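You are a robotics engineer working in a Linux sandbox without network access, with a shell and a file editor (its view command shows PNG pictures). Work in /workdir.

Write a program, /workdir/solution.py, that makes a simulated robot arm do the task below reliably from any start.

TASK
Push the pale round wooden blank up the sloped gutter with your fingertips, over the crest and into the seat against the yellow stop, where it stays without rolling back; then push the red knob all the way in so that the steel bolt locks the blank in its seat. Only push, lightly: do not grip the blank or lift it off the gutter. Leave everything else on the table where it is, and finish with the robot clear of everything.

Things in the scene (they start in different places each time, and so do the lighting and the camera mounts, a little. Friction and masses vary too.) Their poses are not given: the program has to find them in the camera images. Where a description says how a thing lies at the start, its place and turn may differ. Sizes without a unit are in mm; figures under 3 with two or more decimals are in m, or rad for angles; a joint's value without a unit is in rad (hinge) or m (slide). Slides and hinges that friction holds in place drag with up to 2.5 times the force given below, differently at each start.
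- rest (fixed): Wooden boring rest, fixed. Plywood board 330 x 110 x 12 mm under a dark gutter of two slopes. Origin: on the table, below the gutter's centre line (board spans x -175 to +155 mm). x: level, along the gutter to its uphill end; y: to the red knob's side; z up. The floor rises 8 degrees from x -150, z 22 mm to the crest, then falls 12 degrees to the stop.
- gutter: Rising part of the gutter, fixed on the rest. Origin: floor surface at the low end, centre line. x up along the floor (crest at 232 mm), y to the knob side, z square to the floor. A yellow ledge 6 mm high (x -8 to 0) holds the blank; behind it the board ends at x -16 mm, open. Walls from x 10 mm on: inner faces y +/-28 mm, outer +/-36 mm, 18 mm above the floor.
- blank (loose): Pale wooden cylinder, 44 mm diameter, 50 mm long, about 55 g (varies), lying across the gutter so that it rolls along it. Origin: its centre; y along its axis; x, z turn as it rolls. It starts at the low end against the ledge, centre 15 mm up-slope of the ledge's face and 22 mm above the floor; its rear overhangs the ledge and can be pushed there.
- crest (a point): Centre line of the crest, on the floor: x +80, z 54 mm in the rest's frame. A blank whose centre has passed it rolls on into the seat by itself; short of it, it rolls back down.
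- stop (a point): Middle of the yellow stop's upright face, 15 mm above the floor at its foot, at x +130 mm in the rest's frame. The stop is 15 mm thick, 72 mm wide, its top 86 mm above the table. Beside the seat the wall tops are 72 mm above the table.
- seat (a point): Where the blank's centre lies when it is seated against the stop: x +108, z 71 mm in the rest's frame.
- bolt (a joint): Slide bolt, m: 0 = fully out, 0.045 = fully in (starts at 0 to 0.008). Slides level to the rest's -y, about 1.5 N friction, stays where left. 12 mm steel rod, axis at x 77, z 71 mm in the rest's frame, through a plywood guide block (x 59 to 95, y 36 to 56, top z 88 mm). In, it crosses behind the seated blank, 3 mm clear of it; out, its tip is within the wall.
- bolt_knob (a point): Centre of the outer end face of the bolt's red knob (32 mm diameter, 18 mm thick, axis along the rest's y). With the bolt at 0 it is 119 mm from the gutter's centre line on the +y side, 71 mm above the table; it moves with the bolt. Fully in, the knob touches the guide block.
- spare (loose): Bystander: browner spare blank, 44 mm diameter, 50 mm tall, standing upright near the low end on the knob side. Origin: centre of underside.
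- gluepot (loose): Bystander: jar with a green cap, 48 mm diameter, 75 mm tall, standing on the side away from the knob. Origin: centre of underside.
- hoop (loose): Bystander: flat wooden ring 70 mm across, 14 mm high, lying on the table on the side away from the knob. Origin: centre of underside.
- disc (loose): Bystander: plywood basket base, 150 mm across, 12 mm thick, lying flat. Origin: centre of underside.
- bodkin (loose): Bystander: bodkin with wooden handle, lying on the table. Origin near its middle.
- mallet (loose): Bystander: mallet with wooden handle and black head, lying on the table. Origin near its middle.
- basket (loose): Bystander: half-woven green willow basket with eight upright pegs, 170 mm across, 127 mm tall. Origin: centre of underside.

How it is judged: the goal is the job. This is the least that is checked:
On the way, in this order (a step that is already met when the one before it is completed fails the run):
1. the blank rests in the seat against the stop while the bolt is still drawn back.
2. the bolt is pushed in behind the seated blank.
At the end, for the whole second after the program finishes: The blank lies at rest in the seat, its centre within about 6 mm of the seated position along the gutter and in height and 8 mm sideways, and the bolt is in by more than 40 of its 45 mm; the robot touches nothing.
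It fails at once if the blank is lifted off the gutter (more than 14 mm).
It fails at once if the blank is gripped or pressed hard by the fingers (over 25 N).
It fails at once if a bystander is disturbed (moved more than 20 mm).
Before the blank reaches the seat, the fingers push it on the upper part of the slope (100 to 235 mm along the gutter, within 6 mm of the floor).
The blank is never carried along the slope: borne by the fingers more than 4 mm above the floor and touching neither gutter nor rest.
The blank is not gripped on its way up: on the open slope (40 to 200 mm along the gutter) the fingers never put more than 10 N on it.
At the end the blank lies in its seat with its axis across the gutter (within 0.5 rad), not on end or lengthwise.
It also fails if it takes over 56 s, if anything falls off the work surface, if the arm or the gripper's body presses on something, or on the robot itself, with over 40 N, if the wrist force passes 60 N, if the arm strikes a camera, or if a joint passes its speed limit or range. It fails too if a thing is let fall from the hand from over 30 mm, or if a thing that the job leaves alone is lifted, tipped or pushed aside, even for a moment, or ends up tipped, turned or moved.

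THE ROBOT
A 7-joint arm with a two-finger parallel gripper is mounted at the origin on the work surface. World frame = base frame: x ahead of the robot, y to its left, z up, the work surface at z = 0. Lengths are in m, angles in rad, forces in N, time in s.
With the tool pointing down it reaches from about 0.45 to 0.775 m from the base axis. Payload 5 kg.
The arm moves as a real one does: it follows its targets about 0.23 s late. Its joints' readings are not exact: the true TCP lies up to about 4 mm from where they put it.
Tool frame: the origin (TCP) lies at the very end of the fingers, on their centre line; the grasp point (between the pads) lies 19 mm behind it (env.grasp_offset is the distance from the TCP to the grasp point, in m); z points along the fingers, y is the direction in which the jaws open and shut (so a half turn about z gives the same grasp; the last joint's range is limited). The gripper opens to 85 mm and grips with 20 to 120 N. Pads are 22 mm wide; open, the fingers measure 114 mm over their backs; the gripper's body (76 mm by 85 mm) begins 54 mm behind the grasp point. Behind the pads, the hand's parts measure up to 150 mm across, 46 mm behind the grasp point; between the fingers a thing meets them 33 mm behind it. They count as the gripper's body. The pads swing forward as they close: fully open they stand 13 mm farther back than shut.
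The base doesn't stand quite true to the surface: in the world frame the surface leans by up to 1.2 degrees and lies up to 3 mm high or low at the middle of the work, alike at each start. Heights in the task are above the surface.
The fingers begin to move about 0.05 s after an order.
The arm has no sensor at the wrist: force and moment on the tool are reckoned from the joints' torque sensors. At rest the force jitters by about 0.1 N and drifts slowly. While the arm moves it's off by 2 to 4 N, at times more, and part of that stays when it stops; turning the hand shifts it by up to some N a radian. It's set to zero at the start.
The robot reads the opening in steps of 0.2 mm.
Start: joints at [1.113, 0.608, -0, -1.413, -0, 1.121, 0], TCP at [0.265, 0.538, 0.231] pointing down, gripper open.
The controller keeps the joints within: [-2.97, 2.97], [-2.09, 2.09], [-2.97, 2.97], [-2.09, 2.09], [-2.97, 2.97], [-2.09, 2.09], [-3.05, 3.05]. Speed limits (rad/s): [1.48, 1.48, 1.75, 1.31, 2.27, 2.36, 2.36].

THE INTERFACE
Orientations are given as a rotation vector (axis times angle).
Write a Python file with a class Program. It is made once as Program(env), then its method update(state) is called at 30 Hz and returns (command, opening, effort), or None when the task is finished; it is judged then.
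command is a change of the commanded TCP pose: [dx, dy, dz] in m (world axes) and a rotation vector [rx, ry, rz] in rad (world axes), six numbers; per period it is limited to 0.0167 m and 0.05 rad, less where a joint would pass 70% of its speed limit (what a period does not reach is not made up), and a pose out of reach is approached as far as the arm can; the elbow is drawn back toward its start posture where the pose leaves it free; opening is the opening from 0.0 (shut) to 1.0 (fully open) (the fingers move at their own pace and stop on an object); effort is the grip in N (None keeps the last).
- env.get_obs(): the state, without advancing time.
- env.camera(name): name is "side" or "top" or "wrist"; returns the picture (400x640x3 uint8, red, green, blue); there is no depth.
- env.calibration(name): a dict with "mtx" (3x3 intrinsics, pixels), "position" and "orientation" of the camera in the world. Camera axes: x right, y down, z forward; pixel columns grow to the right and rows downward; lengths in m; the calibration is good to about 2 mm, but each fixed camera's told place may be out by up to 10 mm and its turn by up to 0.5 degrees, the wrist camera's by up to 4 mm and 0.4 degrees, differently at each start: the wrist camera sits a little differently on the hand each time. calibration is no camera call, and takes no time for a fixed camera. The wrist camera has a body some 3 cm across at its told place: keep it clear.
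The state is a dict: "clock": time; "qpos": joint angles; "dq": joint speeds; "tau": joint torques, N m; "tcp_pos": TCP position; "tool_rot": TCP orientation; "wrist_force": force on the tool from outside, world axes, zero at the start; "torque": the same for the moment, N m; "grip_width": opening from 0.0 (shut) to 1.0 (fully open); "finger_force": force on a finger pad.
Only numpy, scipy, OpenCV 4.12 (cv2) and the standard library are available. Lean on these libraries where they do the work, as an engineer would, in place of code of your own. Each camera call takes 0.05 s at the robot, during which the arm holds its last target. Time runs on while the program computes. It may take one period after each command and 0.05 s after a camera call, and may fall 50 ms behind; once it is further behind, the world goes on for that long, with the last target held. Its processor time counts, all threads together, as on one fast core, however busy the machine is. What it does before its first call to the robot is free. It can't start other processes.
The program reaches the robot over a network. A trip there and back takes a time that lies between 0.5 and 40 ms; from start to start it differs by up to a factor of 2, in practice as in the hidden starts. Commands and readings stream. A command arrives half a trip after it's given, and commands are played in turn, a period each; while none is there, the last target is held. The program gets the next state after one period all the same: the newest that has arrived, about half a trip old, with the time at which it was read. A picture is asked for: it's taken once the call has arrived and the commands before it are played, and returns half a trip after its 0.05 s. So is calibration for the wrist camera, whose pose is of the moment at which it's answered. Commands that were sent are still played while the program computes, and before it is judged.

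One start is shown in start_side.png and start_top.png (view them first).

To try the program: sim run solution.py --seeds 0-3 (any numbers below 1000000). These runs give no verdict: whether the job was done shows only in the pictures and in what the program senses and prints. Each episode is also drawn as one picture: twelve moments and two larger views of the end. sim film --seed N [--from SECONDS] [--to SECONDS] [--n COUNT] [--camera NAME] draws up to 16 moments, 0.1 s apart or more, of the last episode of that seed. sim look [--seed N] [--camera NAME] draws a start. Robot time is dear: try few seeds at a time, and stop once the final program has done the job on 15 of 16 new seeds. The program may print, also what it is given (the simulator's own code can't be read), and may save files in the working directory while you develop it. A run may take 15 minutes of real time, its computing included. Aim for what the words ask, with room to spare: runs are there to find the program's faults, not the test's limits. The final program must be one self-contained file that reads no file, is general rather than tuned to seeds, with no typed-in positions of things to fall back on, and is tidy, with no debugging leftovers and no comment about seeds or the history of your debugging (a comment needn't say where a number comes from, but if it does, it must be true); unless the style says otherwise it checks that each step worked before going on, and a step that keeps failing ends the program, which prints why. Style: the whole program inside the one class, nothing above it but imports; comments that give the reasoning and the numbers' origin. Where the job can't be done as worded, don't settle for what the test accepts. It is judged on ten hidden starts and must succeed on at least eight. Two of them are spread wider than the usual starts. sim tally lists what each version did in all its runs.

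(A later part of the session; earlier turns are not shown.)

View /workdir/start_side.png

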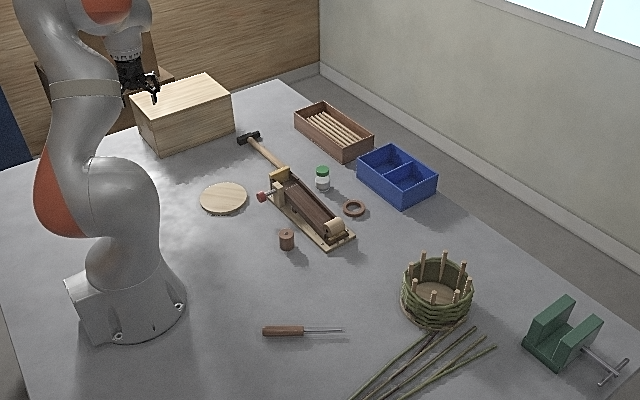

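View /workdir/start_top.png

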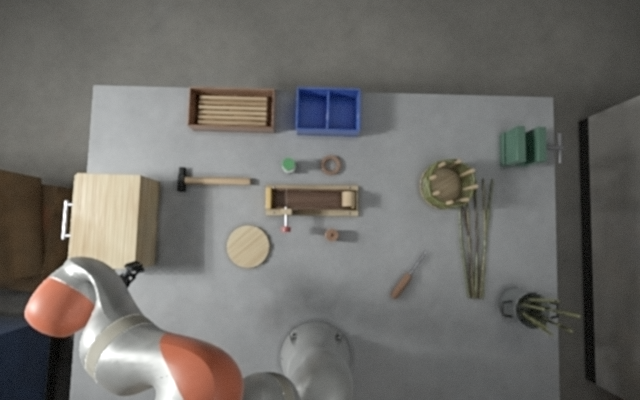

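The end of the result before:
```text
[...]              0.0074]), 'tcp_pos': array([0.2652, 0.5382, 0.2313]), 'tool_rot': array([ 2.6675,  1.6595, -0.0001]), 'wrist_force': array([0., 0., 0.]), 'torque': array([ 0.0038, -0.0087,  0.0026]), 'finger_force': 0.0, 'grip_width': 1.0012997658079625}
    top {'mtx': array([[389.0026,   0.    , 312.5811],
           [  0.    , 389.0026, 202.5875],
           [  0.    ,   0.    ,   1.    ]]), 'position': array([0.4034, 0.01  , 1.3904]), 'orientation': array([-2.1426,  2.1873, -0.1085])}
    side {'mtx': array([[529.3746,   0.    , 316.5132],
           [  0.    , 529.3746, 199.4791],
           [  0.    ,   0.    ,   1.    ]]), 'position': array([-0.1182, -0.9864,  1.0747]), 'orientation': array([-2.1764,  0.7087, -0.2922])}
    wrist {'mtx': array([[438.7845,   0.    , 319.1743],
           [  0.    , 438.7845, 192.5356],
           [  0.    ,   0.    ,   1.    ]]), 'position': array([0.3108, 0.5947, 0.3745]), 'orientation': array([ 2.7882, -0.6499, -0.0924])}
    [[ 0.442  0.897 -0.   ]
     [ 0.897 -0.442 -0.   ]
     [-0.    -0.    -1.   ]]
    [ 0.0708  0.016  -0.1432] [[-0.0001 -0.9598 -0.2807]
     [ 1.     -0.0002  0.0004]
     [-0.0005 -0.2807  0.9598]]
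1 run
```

```bash
cd /workdir; cat > base.py <<'E'
import cv2
import numpy as np
from scipy.optimize import least_squares
from scipy.spatial.transform import Rotation
import pickle,time
np.set_printoptions(precision=4,suppress=True,linewidth=160)

class Program:
    DT=1/30
    def __init__(self, env):
        self.env=env; self.opening=1.0; self.steps=self.job()
    def update(self,state):
        self.state=state
        c=next(self.steps,None)
        return None if c is None else (c,self.opening,20.)
    def look(self,name):
        image=self.env.camera(name); c=self.env.calibration(name)
        return dict(image=image,mtx=np.array(c['mtx']),pos=np.array(c['position']),rot=Rotation.from_rotvec(c['orientation']),state=self.state)
    @staticmethod
    def project(view,points):
        p=view['rot'].inv().apply(np.atleast_2d(points)-view['pos'])@view['mtx'].T
        return p[:,:2]/p[:,2:]
    def coarse(self,view):
        cell=0.004
        xs,ys=np.arange(0.05,1.05,cell),np.arange(-0.6,0.6,cell)
        gx,gy=np.meshgrid(xs,ys)
        uv=self.project(view,np.c_[gx.ravel(),gy.ravel(),np.full(gx.size,0.045)]).astype(np.float32).reshape(*gx.shape,2)
        lab=cv2.cvtColor(view['image'].astype(np.float32)/255,cv2.COLOR_RGB2Lab)
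        plan=cv2.remap(lab,uv,None,cv2.INTER_LINEAR,borderMode=cv2.BORDER_REPLICATE)
        w=np.float32([1,3,2])
        plan=plan*w
        n=50
        t=np.zeros((2*n+1,2*n+1,3),np.float32); m=np.zeros(t.shape[:2],np.float32)
        def sl(x0,x1,y0,y1): return np.s_[n+round(y0/4):n+round(y1/4)+1,n+round(x0/4):n+round(x1/4)+1]
        for b,c in [((-185,165,-62,62),(60,0,0)),((45,110,0,135),(60,0,0)),((-175,155,-55,55),(62,2,17)),((-150,130,-36,36),(32,7,7)),((130,145,-36,36),(65,-2,35)),((-160,-116,-25,25),(72,5,18)),((59,95,36,56),(75,3,20)),((61,93,97,115),(50,35,15))]:
            t[sl(*b)]=c*w; m[sl(*b)]=1
        t=(t-t[m>0].mean(0))*m[...,None]; t/=np.linalg.norm(t)
        res=[]
        for deg in range(0,360,4):
            M=cv2.getRotationMatrix2D((n,n),-deg,1)
            s=cv2.matchTemplate(plan,cv2.warpAffine(t,M,m.shape),cv2.TM_CCOEFF_NORMED)
            _,v,_,(i,j)=cv2.minMaxLoc(s); res.append((v,xs[i+n],ys[j+n],deg))
        res.sort(reverse=True); b=res[0]
        print(np.array(b),np.array([r for r in res if abs(r[3]-b[3])>25 or np.hypot(r[1]-b[1],r[2]-b[2])>.05][0]))
        return np.array([b[1],b[2],0]),Rotation.from_euler('z',b[3],degrees=True)
    def move(self,pos,rot,speed=0.25):
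        p0,r0=self.pos,self.rot
        turn=(rot*r0.inv()).as_rotvec()
        T=max(1.5*np.linalg.norm(pos-p0)/speed,1.5*np.linalg.norm(turn)/1.1,0.4)
        n=int(np.ceil(T/self.DT)); u=np.linspace(0,1,n+1); s=u*u*(3-2*u)
        for d in np.diff(s): yield np.r_[(pos-p0)*d,turn*d]
        self.pos,self.rot=pos,rot
    def wait(self,t):
        for _ in range(round(t/self.DT)): yield np.zeros(6)
    def job(self):
        self.pos=np.array(self.state['tcp_pos']); self.rot=Rotation.from_rotvec(self.state['tool_rot'])
        V=[self.look('top'),self.look('wrist')]
        o,R=self.coarse(V[0])
        down=Rotation.from_euler('x',np.pi)
        def tool(yaw,lean): return R*Rotation.from_euler('ZY',[yaw,-lean],degrees=True)*down
        for p,y,l,op in [((-.01,.035,.23),-90,0,1),((.06,.035,.16),-90,0,0),((-.10,0,.2),0,18,.15),((-.19,0,.10),0,18,.15)]:
            self.opening=op
            yield from self.move(o+R.apply(p),tool(y,l))
            for k in range(4):
                yield from self.wait(.25)
                print(round(self.state['clock'],2),(self.state['tcp_pos']-self.pos)*1e3,(Rotation.from_rotvec(self.state['tool_rot'])*self.rot.inv()).as_rotvec(),self.state['wrist_force'],self.state['grip_width'])
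            print(self.state['qpos'])
            V.append(self.look('wrist'))
        pickle.dump((o,R,V),open('d/probe_%d.pkl'%(V[0]['mtx'][0,0]*1000),'wb'))
E
python3 -c "
from base import *
P=Program(None)
for i in range(1,13):
    t=time.process_time()
    v=dict(image=cv2.imread(f'pics/look_{i}.png')[...,::-1],mtx=np.array([[389,0,312.6],[0,389,202.6],[0,0,1]]),pos=np.array([0.4034, 0.01  , 1.3904]),rot=Rotation.from_rotvec([-2.1426,  2.1873, -0.1085]))
    o,R=P.coarse(v); print('   knob r',np.linalg.norm(o+R.apply([.077,.145,0])),time.process_time()-t)
"
```

```text
[ 0.4813  0.518   0.08   92.    ] [  0.2978   0.518    0.084  272.    ]
   knob r 0.4003352769612208 0.784520294
[ 0.5194  0.566  -0.072  72.    ] [  0.3568   0.566   -0.064  248.    ]
   knob r 0.45423028434680834 0.6919380030000002
[ 0.48   0.57   0.016 92.   ] [  0.3519   0.57     0.024  268.    ]
   knob r 0.4314484717857672 0.7008305890000002
[ 0.3372  0.618   0.004  72.    ] [  0.2249   0.618    0.008  248.    ]
   knob r 0.5184589926558787 0.71515437
[ 0.5031  0.562  -0.056  80.    ] [  0.3442   0.558   -0.048  260.    ]
   knob r 0.434909078345693 0.7032289920000006
[ 0.4073  0.574   0.012  84.    ] [  0.2442   0.574    0.016  264.    ]
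   knob r 0.44996379726686603 0.7215097949999993
[ 0.4896  0.562  -0.032  76.    ] [  0.3166   0.562   -0.028  256.    ]
   knob r 0.4467598977321551 0.6866721480000004
[  0.4915   0.558    0.096  100.    ] [  0.3438   0.558    0.1    280.    ]
   knob r 0.42775636378501203 0.7194415129999996
[  0.4899   0.554    0.036  100.    ] [  0.3506   0.55     0.044  280.    ]
   knob r 0.40715931241110553 0.6684082130000002
[ 0.3549  0.646  -0.02   72.    ] [  0.2309   0.646   -0.016  252.    ]
   knob r 0.5408509649322077 0.6823357630000002
[ 0.4603  0.562   0.028  68.    ] [  0.329   0.562   0.036 248.   ]
   knob r 0.4815919944819423 0.6666110920000001
[ 0.4354  0.582   0.088  76.    ] [  0.2911   0.582    0.096  256.    ]
   knob r 0.5006613200918769 0.6820267949999987
```

```bash
cd /workdir; sim run base.py --seeds 1; cat > show.py <<'E'
from base import *
import glob,os
f=max(glob.glob('d/probe*'),key=os.path.getmtime)
o,R,V=pickle.load(open(f,'rb'))
I=[cv2.resize(v['image'][...,::-1],None,fx=1.5,fy=1.5,interpolation=cv2.INTER_CUBIC) for v in V[2:]]
cv2.imwrite('m.png',np.vstack([np.hstack(I[:2]),np.hstack(I[2:4])]))
for v in V[1:]:
    T=Rotation.from_rotvec(v['state']['tool_rot']); print(T.inv().apply(v['pos']-v['state']['tcp_pos']),(T.inv()*v['rot']).as_rotvec())
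E
python3 show.py
```

View /workdir/m.png

```text
seed 1: ran (13.6 s, 0.78 s of it while the program computed)
  peaks (forces smoothed over 0.04 s; joint_speed as a share of its limit): {'wrist_N': 1.38, 'joint_speed': 0.61}
  printed:
    [ 0.4804  0.518   0.08   92.    ] [  0.2972   0.518    0.084  272.    ]
    4.32 [-0.8121  1.8982  0.0088] [-0.     -0.      0.0043] [-2.5959  1.5255 -0.0684] 1.0012997658079625
    4.58 [-0.0967  0.2789  0.0113] [-0.     -0.0001  0.0006] [-3.1767  0.7654 -1.2709] 1.0012997658079625
    4.85 [-0.0133  0.0588 -0.0012] [ 0.     -0.      0.0001] [-3.1346  0.8985 -0.5958] 1.0012997658079625
    5.12 [ 0.0128  0.0064 -0.0012] [-0. -0. -0.] [-3.1579  0.8021 -0.3592] 1.0012997658079625
    [ 0.2972  0.3833 -0.1949 -1.7786  0.0868  0.988   0.0334]
    6.08 [ 0.3843 -4.6079  4.6069] [-0.0003  0.0002  0.0003] [-1.0132  0.9632  0.5028] 0.0
    6.34 [ 0.0654 -0.6944  0.6933] [-0.0001  0.     -0.    ] [-4.0828  1.0697 -0.4492] 0.0
    6.61 [ 0.0176 -0.0833  0.1029] [-0. -0. -0.] [-2.6083  1.0346 -0.1662] 0.0
    6.88 [-0.003  -0.0105  0.0261] [-0. -0.  0.] [-2.5193  1.321   0.1884] 0.0
    [ 0.3485  0.5074 -0.0869 -1.7989  0.0567  0.8377  0.1996]
    9.43 [-0.2748  1.2551 -0.348 ] [-0.0022  0.0021 -0.0123] [ 0.7686  1.2491 -1.4259] 0.1500585480093677
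    9.69 [-0.024   0.1887 -0.0363] [-0.0003  0.0003 -0.0018] [2.0537 2.2921 0.4354] 0.1500585480093677
    9.96 [ 0.0062  0.0375 -0.0024] [-0.      0.0001 -0.0003] [0.6685 1.883  0.2623] 0.1500585480093677
    10.22 [0.0161 0.006  0.0052] [ 0.      0.     -0.0001] [0.8698 1.8397 0.1494] 0.1500585480093677
    [-0.4209  0.5505  0.2846 -1.6688  0.1886  1.0143 -1.883 ]
    11.41 [0.0478 3.6827 4.1715] [ 0.0002  0.0002 -0.0003] [1.5747 1.3416 0.2949] 0.1500585480093677
    11.68 [0.0043 0.5902 0.612 ] [ 0.0001  0.0001 -0.    ] [ 1.7744  0.7861 -1.047 ] 0.1500585480093677
    11.94 [0.0067 0.0838 0.0838] [ 0.0001  0.     -0.    ] [ 1.4785  0.3373 -1.1735] 0.1500585480093677
    12.21 [0.0002 0.0123 0.0093] [ 0.  0. -0.] [ 1.609   0.311  -1.0453] 0.1500585480093677
    [-0.5058  0.7526  0.1984 -1.619   0.197   0.91   -2.0889]
seed 1 drawn, picture: /workdir/pics/film_2_1.png
1 run
[ 0.0708  0.016  -0.1432] [-0.2236 -0.223   1.5594]
[ 0.0708  0.016  -0.1432] [-0.2237 -0.223   1.5594]
[ 0.0708  0.016  -0.1432] [-0.2236 -0.223   1.5594]
[ 0.0708  0.016  -0.1432] [-0.2236 -0.223   1.5594]
[ 0.0708  0.016  -0.1432] [-0.2237 -0.223   1.5594]
```

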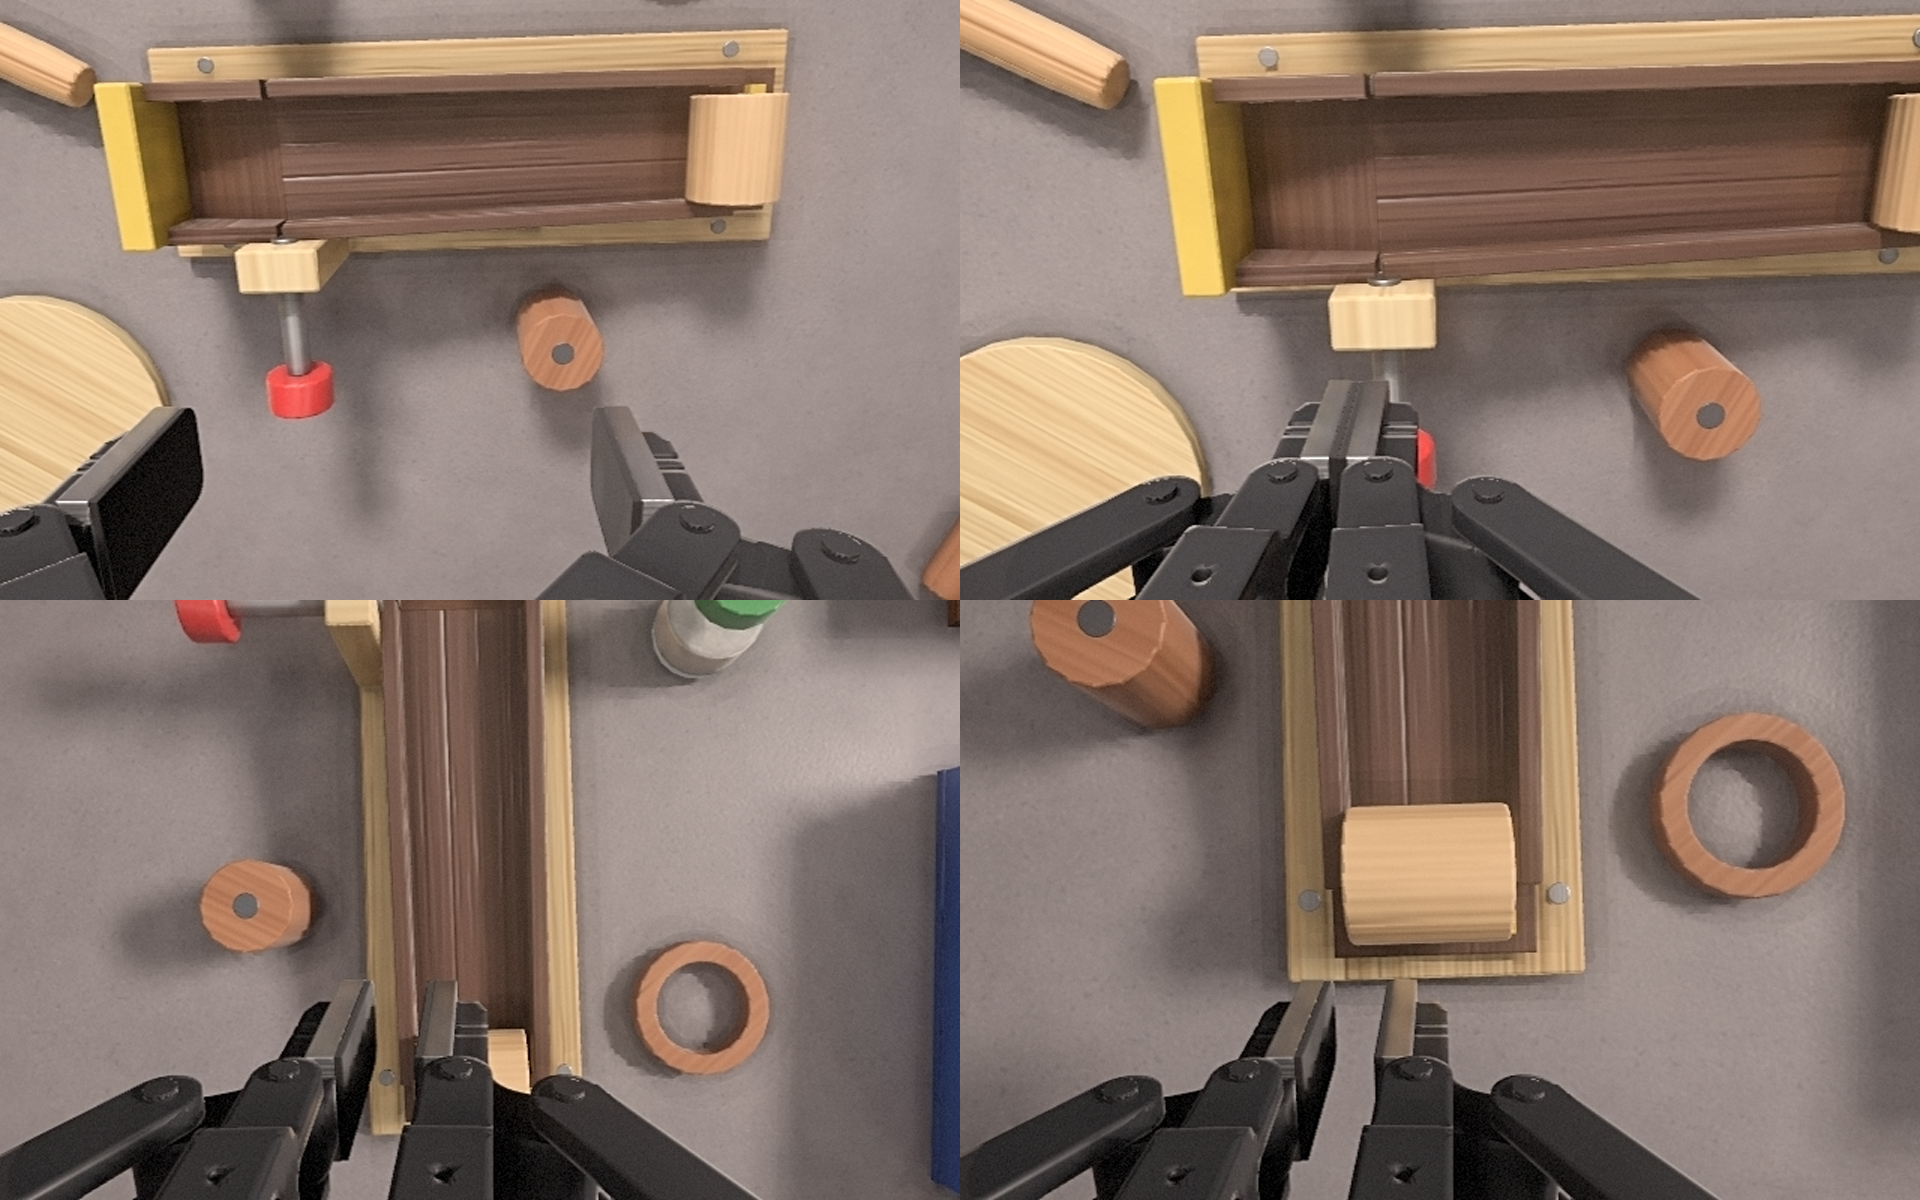

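```bash
cd /workdir; cat > fit.py <<'E'
from base import *
import glob,os,sys
from scipy.ndimage import map_coordinates, gaussian_filter1d
def edges():
    t=np.tan(np.radians(8)); wall=lambda x:22+(x+150)*t+18/np.cos(np.radians(8))
    E=[((-170,-55,12),(120,-55,12),(0,1,0),24),((-170,55,12),(40,55,12),(0,-1,0),20),((-175,-52,12),(-175,52,12),(1,0,0),12),
    ((-110,-36,wall(-110)),(60,-36,wall(60)),(0,-1,0),14),((-110,36,wall(-110)),(30,36,wall(30)),(0,1,0),12),
    ((145,-32,86),(145,32,86),(-1,0,0),12),((133,-36,86),(142,-36,86),(0,1,0),4),((133,36,86),(142,36,86),(0,-1,0),4),
    ((62,56,88),(92,56,88),(0,-1,0),6)]
    P=[];N=[];T=[];I=[]
    for i,(a,b,n,k) in enumerate(E):
        P.append(np.linspace(a,b,k)); N+= [n]*k; d=np.subtract(b,a); T+=[d/np.linalg.norm(d)]*k; I+=[i]*k
    return np.vstack(P)/1e3,np.array(N,float),np.array(T),np.array(I)
P,N,T,ID=edges()
def proj(x,v,p):
    w=Rotation.from_euler('xyz',x[3:6]).apply(p)+x[:3]
    c=Rotation.from_rotvec(x[9:12]).apply(v['rot'].inv().apply(w-v['pos'])-x[6:9])
    n=c[:,:2]/c[:,2:]; n=n*(1+x[12]+x[13]*(n**2).sum(1))[:,None]
    return n*v['mtx'][0,0]+v['mtx'][:2,2]
def meas(x,v,r):
    b=cv2.cvtColor(v['image'].astype(np.float32)/255,cv2.COLOR_RGB2Lab)[...,2]
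    u=proj(x,v,P); t=proj(x,v,P+T*1e-3)-u; t/=np.linalg.norm(t,axis=1)[:,None]
    n=t[:,::-1]*[1,-1]; n*=np.sign(((proj(x,v,P+N*1e-3)-u)*n).sum(1))[:,None]
    s=np.arange(-r,r+.01,.25)
    q=u[:,None,None]+s[None,:,None,None]*n[:,None,None]+np.arange(-2,3)[None,None,:,None]*t[:,None,None]
    g=gaussian_filter1d(map_coordinates(b,[q[...,1],q[...,0]],order=1,mode='nearest').mean(2),4,order=1)*4
    k=g.argmax(1); m=u+s[k,None]*n
    ok=(g.max(1)>1.5)&(k>0)&(k<len(s)-1)&(m[:,0]>3)&(m[:,0]<636)&(m[:,1]>3)&(m[:,1]<250)
    return P[ok],m[ok],n[ok],ID[ok],g.max(1)[ok]
def fit(x0,V,sig):
    x=x0.copy()
    for r in (25,10,4,4):
        M=[meas(x,v,r) for v in V]
        def res(x): return np.concatenate([((proj(x,v,m[0])-m[1])*m[2]).sum(1) for v,m in zip(V,M)]+[(x-x0)/sig])
        x=least_squares(res,x,loss='soft_l1',f_scale=.5,x_scale=sig).x
    print(x[:3]*1e3,np.degrees(x[3:6]),x[6:9]*1e3,np.degrees(x[9:12]),x[12:],'med',np.median(abs(res(x))))
    return x,M
if __name__=='__main__':
    o,R,V=pickle.load(open(max(glob.glob('d/probe*'),key=os.path.getmtime),'rb'))
    x0=np.r_[o,R.as_euler('xyz'),np.zeros(8)]; V=V[2:]
    e=1e-7
    for v in V: fit(x0,[v],np.r_[.1,.1,.01,.02,.02,.1,[e]*8])
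    fit(x0,V,np.r_[.1,.1,.01,.02,.02,.1,[e]*8])
    fit(x0,V,np.r_[.1,.1,.01,.02,.02,.1,[.002]*3,[.004]*3,.01,.05])
    x,M=fit(x0,V,np.r_[.1,.1,.01,.02,.02,.1,[.002]*3,[.004]*3,e,e])
    I=[]
    for v,m in zip(V,M):
        r=((proj(x,v,m[0])-m[1])*m[2]).sum(1)
        print([(i,int((m[3]==i).sum()),round(float(np.median(r[m[3]==i])),2),round(float(np.median(m[4][m[3]==i])),1)) for i in range(9) if (m[3]==i).any()])
        im=cv2.resize(v['image'][...,::-1],None,fx=1.5,fy=1.5,interpolation=cv2.INTER_CUBIC)
        for u in proj(x,v,P): cv2.circle(im,tuple(np.round((u+.5)*1.5-.5).astype(int)),1,(0,255,0),-1)
        st=v['state']; g=st['grip_width']*.0425; z=-.013*(g>.04)
        tp=Rotation.from_rotvec(st['tool_rot']).apply([(a,b,z) for a in(-.011,.011) for b in(-g,g)])+st['tcp_pos']
        for u in Program.project(v,tp): cv2.circle(im,tuple(np.round((u+.5)*1.5-.5).astype(int)),2,(0,0,255),-1)
        for u in proj(np.r_[np.zeros(6),x[6:]],v,tp): cv2.circle(im,tuple(np.round((u+.5)*1.5-.5).astype(int)),2,(255,255,0),-1)
        I.append(im)
    cv2.imwrite('m.png',np.vstack([np.hstack(I[:2]),np.hstack(I[2:4])]))
E
python3 fit.py
```

View /workdir/m.png

```text
[527.6017  68.0123   2.3642] [ 0.561  -0.2888 93.726 ] [-0. -0.  0.] [-0. -0. -0.] [ 0. -0.] med 0.20977306947636054
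[527.7216  68.0048   1.536 ] [ 0.5262 -0.2339 93.7039] [-0. -0.  0.] [-0. -0. -0.] [-0. -0.] med 0.22990199628160074
[528.3309  60.956    1.5366] [ 0.672  -0.156  93.6731] [-0. -0.  0.] [ 0. -0. -0.] [0. 0.] med 0.07786737942734634
[527.7242  76.7504   1.2745] [ 0.9108  0.0897 93.6364] [-0.  0.  0.] [-0. -0. -0.] [ 0. -0.] med 0.021957656384709937
[527.8101  67.8966   2.0454] [ 0.526  -0.2174 93.7736] [-0. -0. -0.] [-0.  0.  0.] [-0. -0.] med 0.25619122187044596
[523.2558  72.4159   1.8913] [ 0.5487 -0.3533 93.735 ] [-4.8011  4.7312  0.0413] [-0.1138 -0.0806 -0.0063] [0.0033 0.0015] med 0.2483319137673948
[523.3855  72.2791   2.7975] [ 0.5414 -0.3674 93.7192] [-4.8109  4.7147  0.0682] [-0.0811 -0.105  -0.0167] [0. 0.] med 0.24573152220885608
[(0, 24, 0.0, 3.8), (1, 20, 0.24, 2.9), (2, 12, 1.11, 3.1), (3, 14, -0.24, 2.4), (5, 12, 0.22, 8.7), (6, 4, -0.53, 8.1), (7, 4, -0.23, 9.0), (8, 6, 0.64, 3.9)]
[(0, 21, -0.0, 3.8), (1, 19, -0.02, 2.9), (3, 14, -0.25, 2.4), (4, 2, -0.37, 1.6), (5, 12, -0.04, 8.6), (6, 4, -0.65, 8.0), (7, 4, -0.73, 8.8), (8, 6, 0.25, 3.5)]
[(0, 16, -0.48, 3.6), (1, 14, -0.04, 3.1), (3, 12, -0.03, 2.2), (4, 1, -0.2, 1.5)]
[(0, 10, -0.26, 3.6), (1, 12, -0.51, 3.0), (2, 6, -0.19, 1.8), (3, 4, -0.13, 2.3)]
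```

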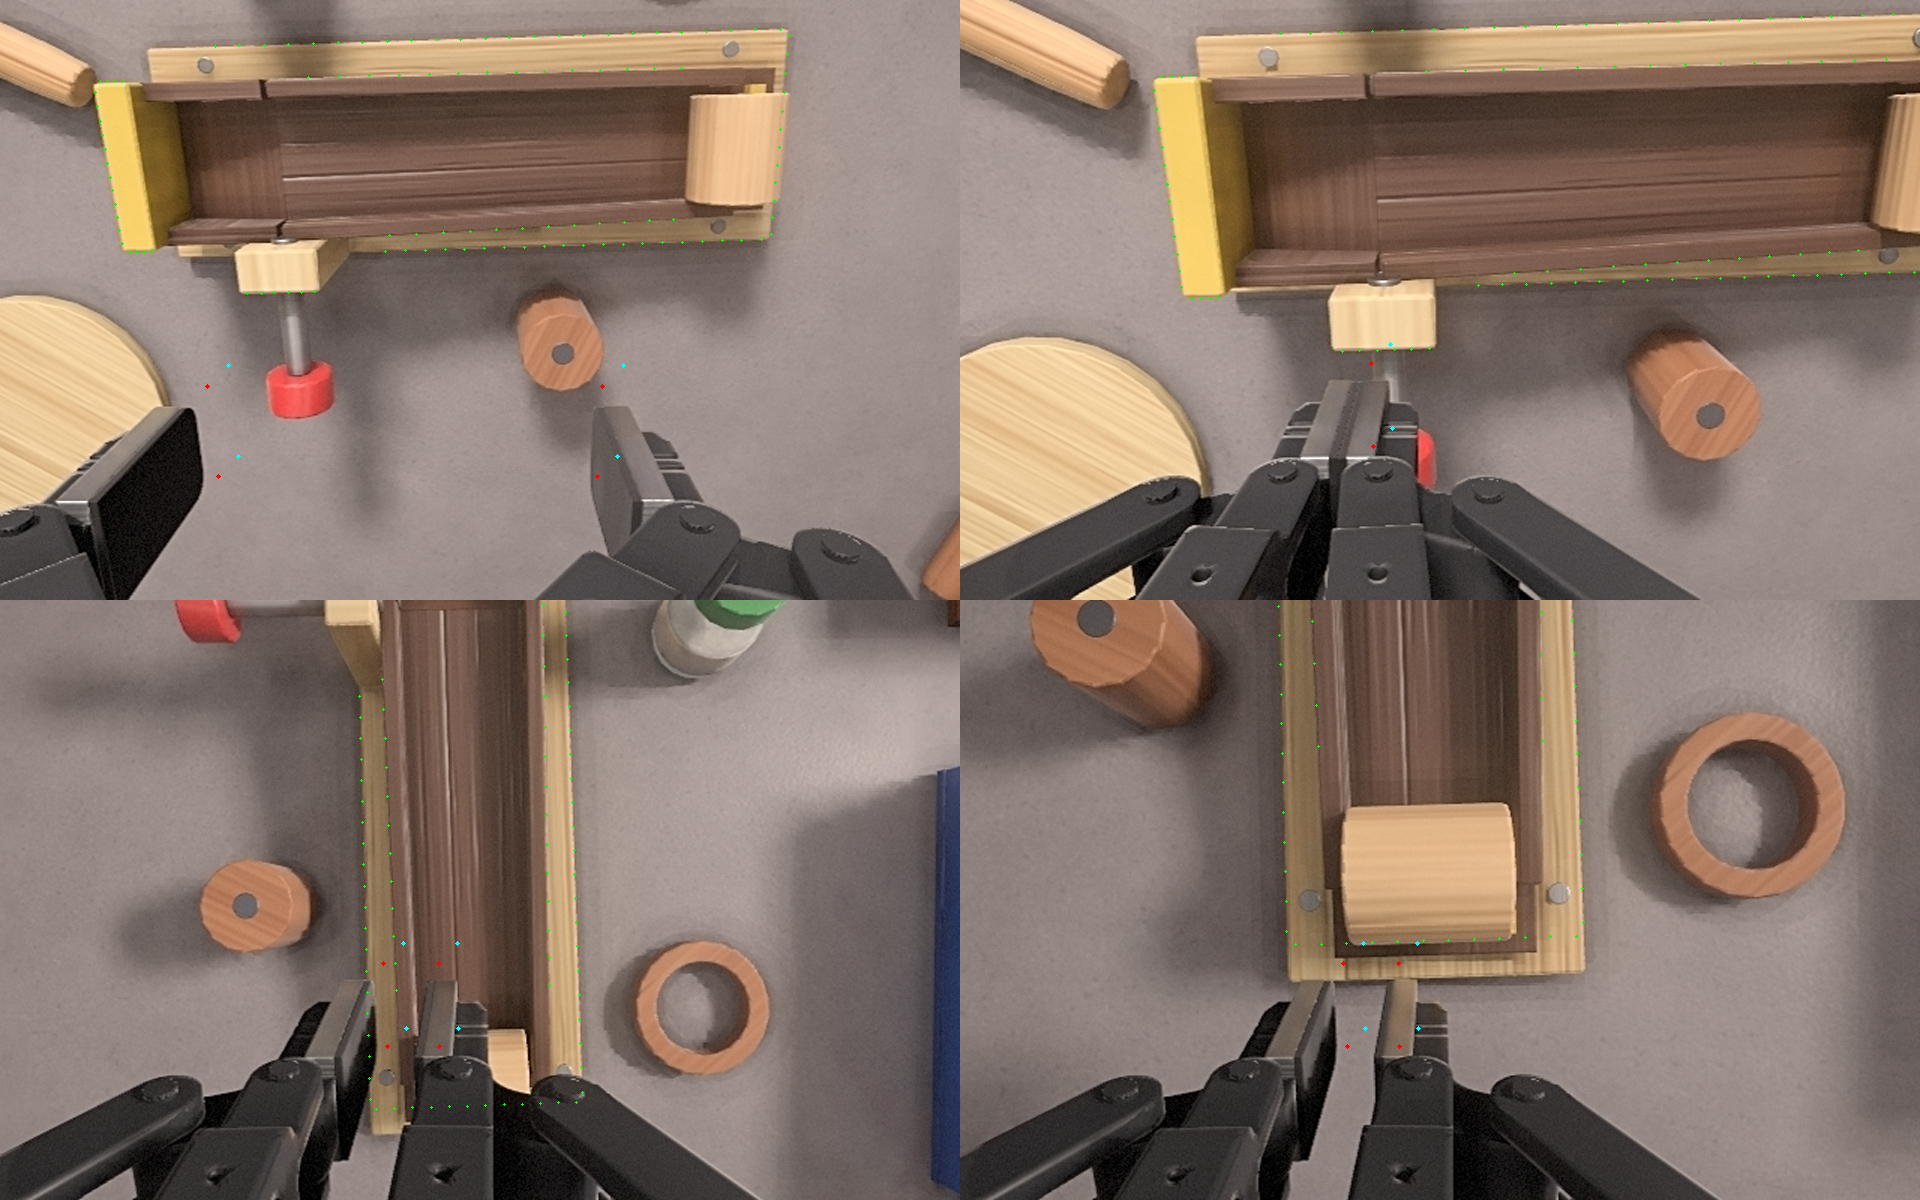

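```bash
cd /workdir; cat > fing.py <<'E'
from base import *
import glob,os,sys
from scipy.ndimage import map_coordinates, gaussian_filter1d
o,R,V=pickle.load(open(max(glob.glob('d/probe*'),key=os.path.getmtime),'rb'))
I=[]
for v in V[1:3]:
    st=v['state']
    im=cv2.resize(((v['image'][...,::-1]/255)**.7*255).astype(np.uint8),None,fx=5,fy=5,interpolation=cv2.INTER_CUBIC)
    tp=np.array([(a,b*s,z) for a in(-11,11) for b in(42.5,50) for s in (-1,1) for z in (-13,-30,-50.5)])/1e3+[-.0038,-.0035,0]
    tp=Rotation.from_rotvec(st['tool_rot']).apply(tp)+st['tcp_pos']
    for u in Program.project(v,tp): cv2.circle(im,tuple(np.round((u+.5)*5-.5).astype(int)),3,(0,0,255),-1)
    I.append(np.hstack([im[1250:,:800],im[1250:,1800:2600]]))
cv2.imwrite('m.png',np.vstack(I))
E
python3 fing.py
```

View /workdir/m.png

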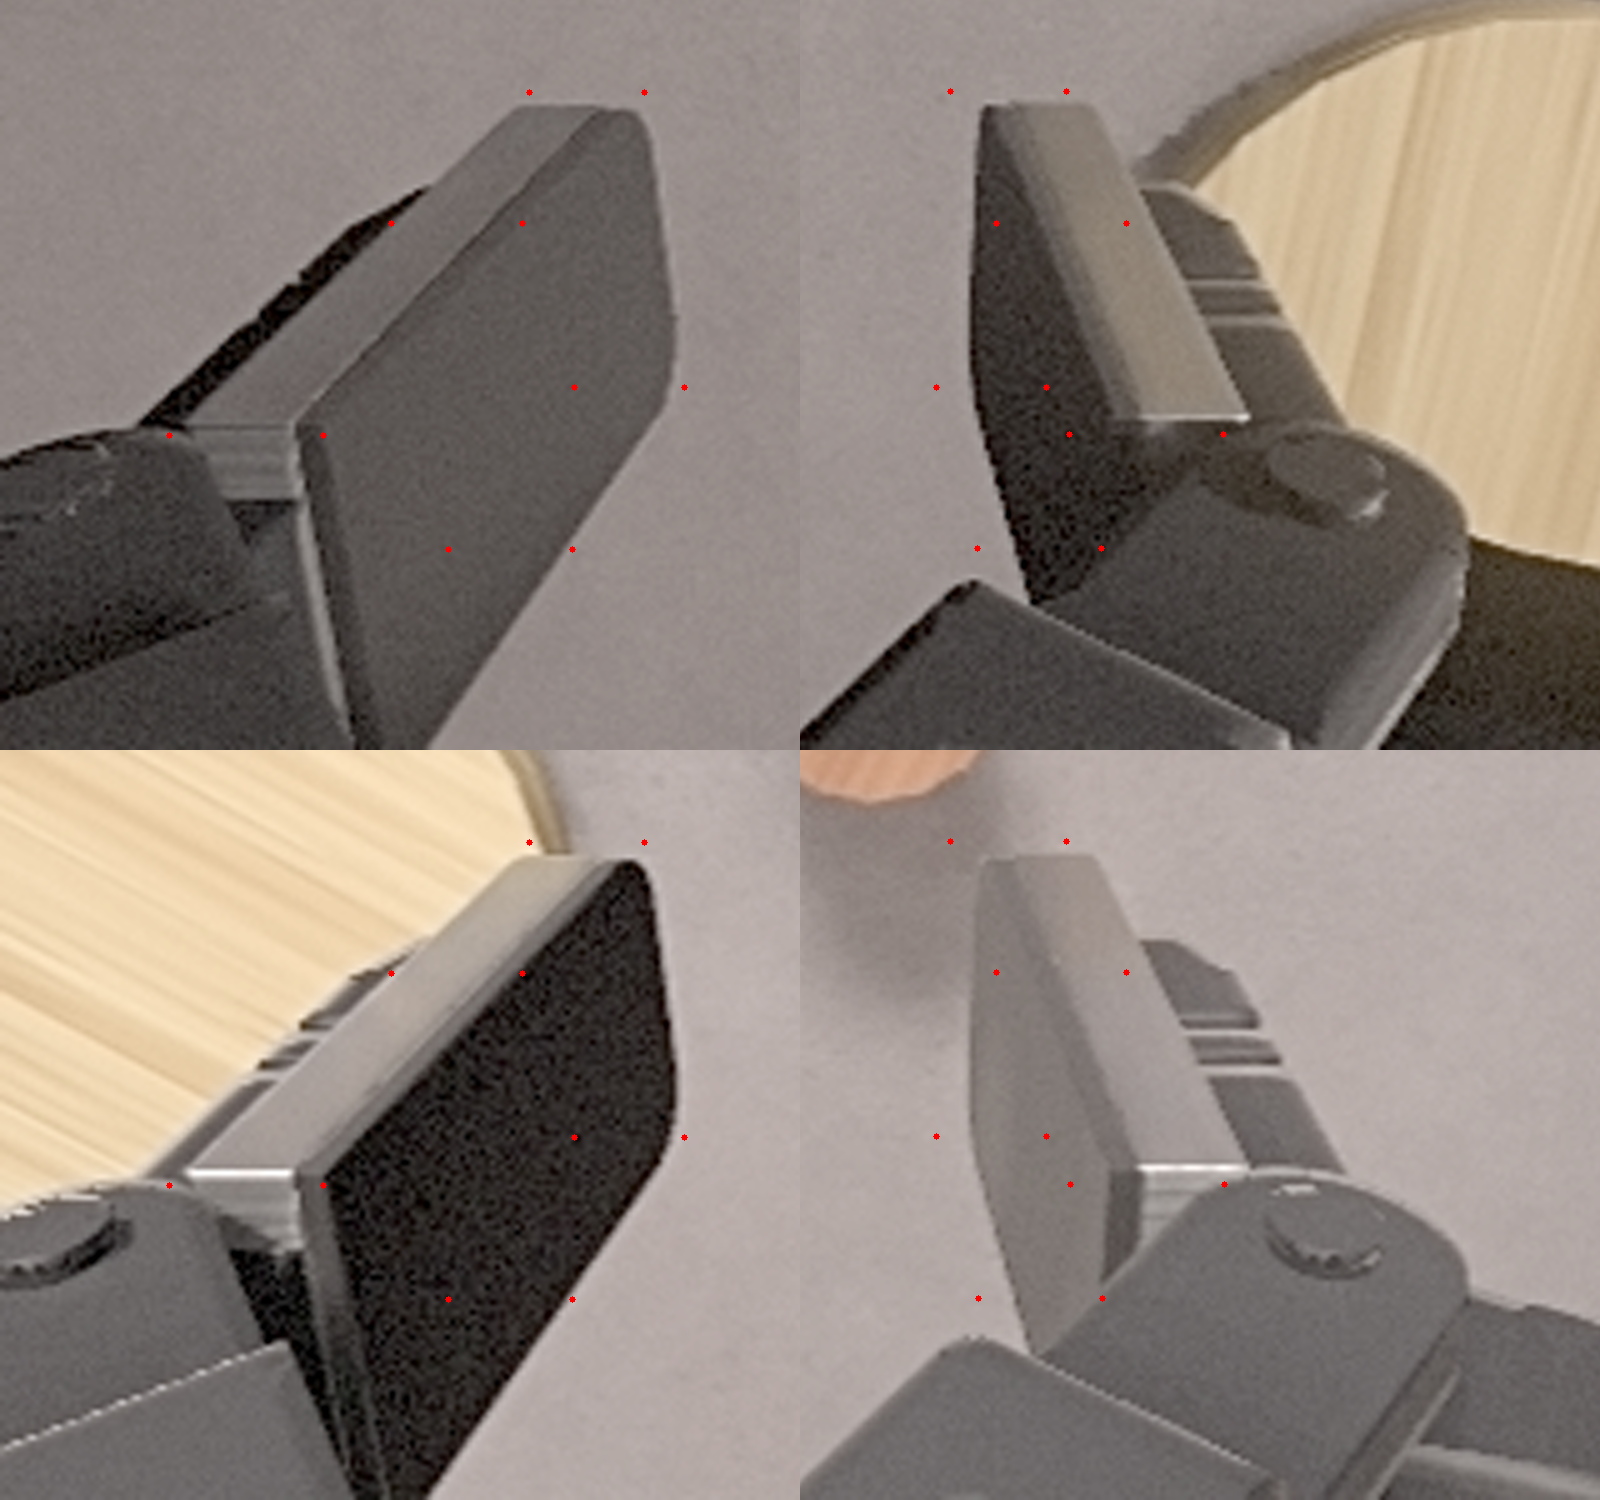

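```bash
cd /workdir; for s in $(seq 14 49); do sim look --seed $s --camera top; done | tail -1; ls pics | tail -50 | tr '\n' ' '; python3 -c "
from base import *
import glob,os
P=Program(None); I=[]
for s,f in enumerate(sorted(glob.glob('pics/look*'),key=os.path.getmtime)[-36:],14):
    im=cv2.imread(f)
    v=dict(image=im[...,::-1],mtx=np.array([[389,0,312.6],[0,389,202.6],[0,0,1]]),pos=np.array([0.4034, 0.01  , 1.3904]),rot=Rotation.from_rotvec([-2.1426,  2.1873, -0.1085]))
    print(s,end=' ');o,R=P.coarse(v)
    for u in P.project(v,o+R.apply([(-.25,.043,.127),(-.25,-.043,.127),(.077,.145,.07)])): cv2.circle(im,tuple(u.astype(int)),2,(255,0,255),-1)
    im=im[120:280,200:500].copy(); cv2.putText(im,str(s),(5,15),0,.5,(0,255,255)); I.append(im)
cv2.imwrite('m.png',np.vstack([np.hstack(I[i:i+6]) for i in range(0,36,6)]))
"
```

View /workdir/m.png

```text
picture: /workdir/pics/look_49.png
film_2_1.png look_1.png look_10.png look_11.png look_12.png look_13.png look_14.png look_15.png look_16.png look_17.png look_18.png look_19.png look_2.png look_20.png look_21.png look_22.png look_23.png look_24.png look_25.png look_26.png look_27.png look_28.png look_29.png look_3.png look_30.png look_31.png look_32.png look_33.png look_34.png look_35.png look_36.png look_37.png look_38.png look_39.png look_4.png look_40.png look_41.png look_42.png look_43.png look_44.png look_45.png look_46.png look_47.png look_48.png look_49.png look_5.png look_6.png look_7.png look_8.png look_9.png 14 [ 0.3649  0.63   -0.024  72.    ] [  0.231   0.626  -0.028 252.   ]
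15 [ 0.4073  0.602   0.14   68.    ] [  0.2878   0.606    0.144  248.    ]
16 [ 0.4435  0.562  -0.112  84.    ] [  0.3284   0.558   -0.108  264.    ]
17 [ 0.4448  0.538   0.052  84.    ] [  0.2964   0.538    0.056  260.    ]
18 [ 0.4853  0.542  -0.076  68.    ] [  0.3314   0.542   -0.068  248.    ]
19 [ 0.4507  0.586  -0.028  72.    ] [  0.3124   0.586   -0.02   252.    ]
20 [ 0.4723  0.53    0.096  88.    ] [  0.3344   0.53     0.104  268.    ]
21 [  0.5255   0.542    0.028  108.    ] [  0.3816   0.538    0.036  284.    ]
22 [ 0.4462  0.582   0.06   96.    ] [  0.2809   0.582    0.06   276.    ]
23 [ 0.4522  0.542   0.148  72.    ] [  0.3071   0.546    0.152  252.    ]
24 [ 0.4781  0.51    0.056  88.    ] [  0.3308   0.514    0.064  268.    ]
25 [ 0.4029  0.61   -0.08   84.    ] [  0.256   0.61   -0.068 264.   ]
26 [ 0.5091  0.55   -0.084  96.    ] [  0.3334   0.55    -0.076  276.    ]
27 [ 0.422  0.606  0.008 80.   ] [  0.2694   0.606    0.016  260.    ]
28 [ 0.4525  0.566   0.04   92.    ] [  0.2923   0.566    0.044  272.    ]
29 [ 0.4837  0.494   0.096  80.    ] [  0.3447   0.494    0.1    260.    ]
30 [ 0.4706  0.542  -0.012  96.    ] [  0.3177   0.538   -0.004  276.    ]
31 [ 0.3602  0.606  -0.036  84.    ] [  0.2635   0.606   -0.028  264.    ]
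32 [ 0.4614  0.538   0.036  84.    ] [  0.3308   0.538    0.04   264.    ]
33 [ 0.425  0.546  0.132 76.   ] [  0.2965   0.55     0.136  256.    ]
34 [ 0.4349  0.526   0.076  92.    ] [  0.297   0.526   0.084 272.   ]
35 [  0.4461   0.582    0.004  108.    ] [  0.3144   0.578    0.008  288.    ]
36 [ 0.4715  0.57    0.072  84.    ] [  0.3211   0.57     0.072  264.    ]
37 [ 0.3473  0.602   0.016  96.    ] [  0.2302   0.598    0.024  276.    ]
38 [ 0.4694  0.582  -0.112  92.    ] [  0.3398   0.578   -0.104  272.    ]
39 [ 0.3951  0.606   0.108  80.    ] [  0.2721   0.602    0.12   260.    ]
40 [ 0.4909  0.538  -0.084  76.    ] [  0.3336   0.538   -0.08   256.    ]
41 [  0.4551   0.594    0.08   100.    ] [  0.315   0.594   0.084 280.   ]
42 [ 0.3552  0.622   0.016  96.    ] [  0.2433   0.622    0.02   272.    ]
43 [  0.4079   0.606   -0.052  100.    ] [  0.2734   0.606   -0.048  280.    ]
44 [  0.5177   0.562   -0.044  108.    ] [  0.3594   0.558   -0.04   288.    ]
45 [  0.5164   0.562   -0.012  100.    ] [  0.334   0.562  -0.012 280.   ]
46 [ 0.3391  0.642  -0.048  92.    ] [  0.2422   0.642   -0.04   272.    ]
47 [ 0.4543  0.566  -0.068  76.    ] [  0.3189   0.57    -0.064  252.    ]
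48 [ 0.4744  0.594   0.044  96.    ] [  0.3341   0.59     0.052  276.    ]
49 [ 0.4183  0.558   0.132  92.    ] [  0.2878   0.558    0.14   276.    ]
```

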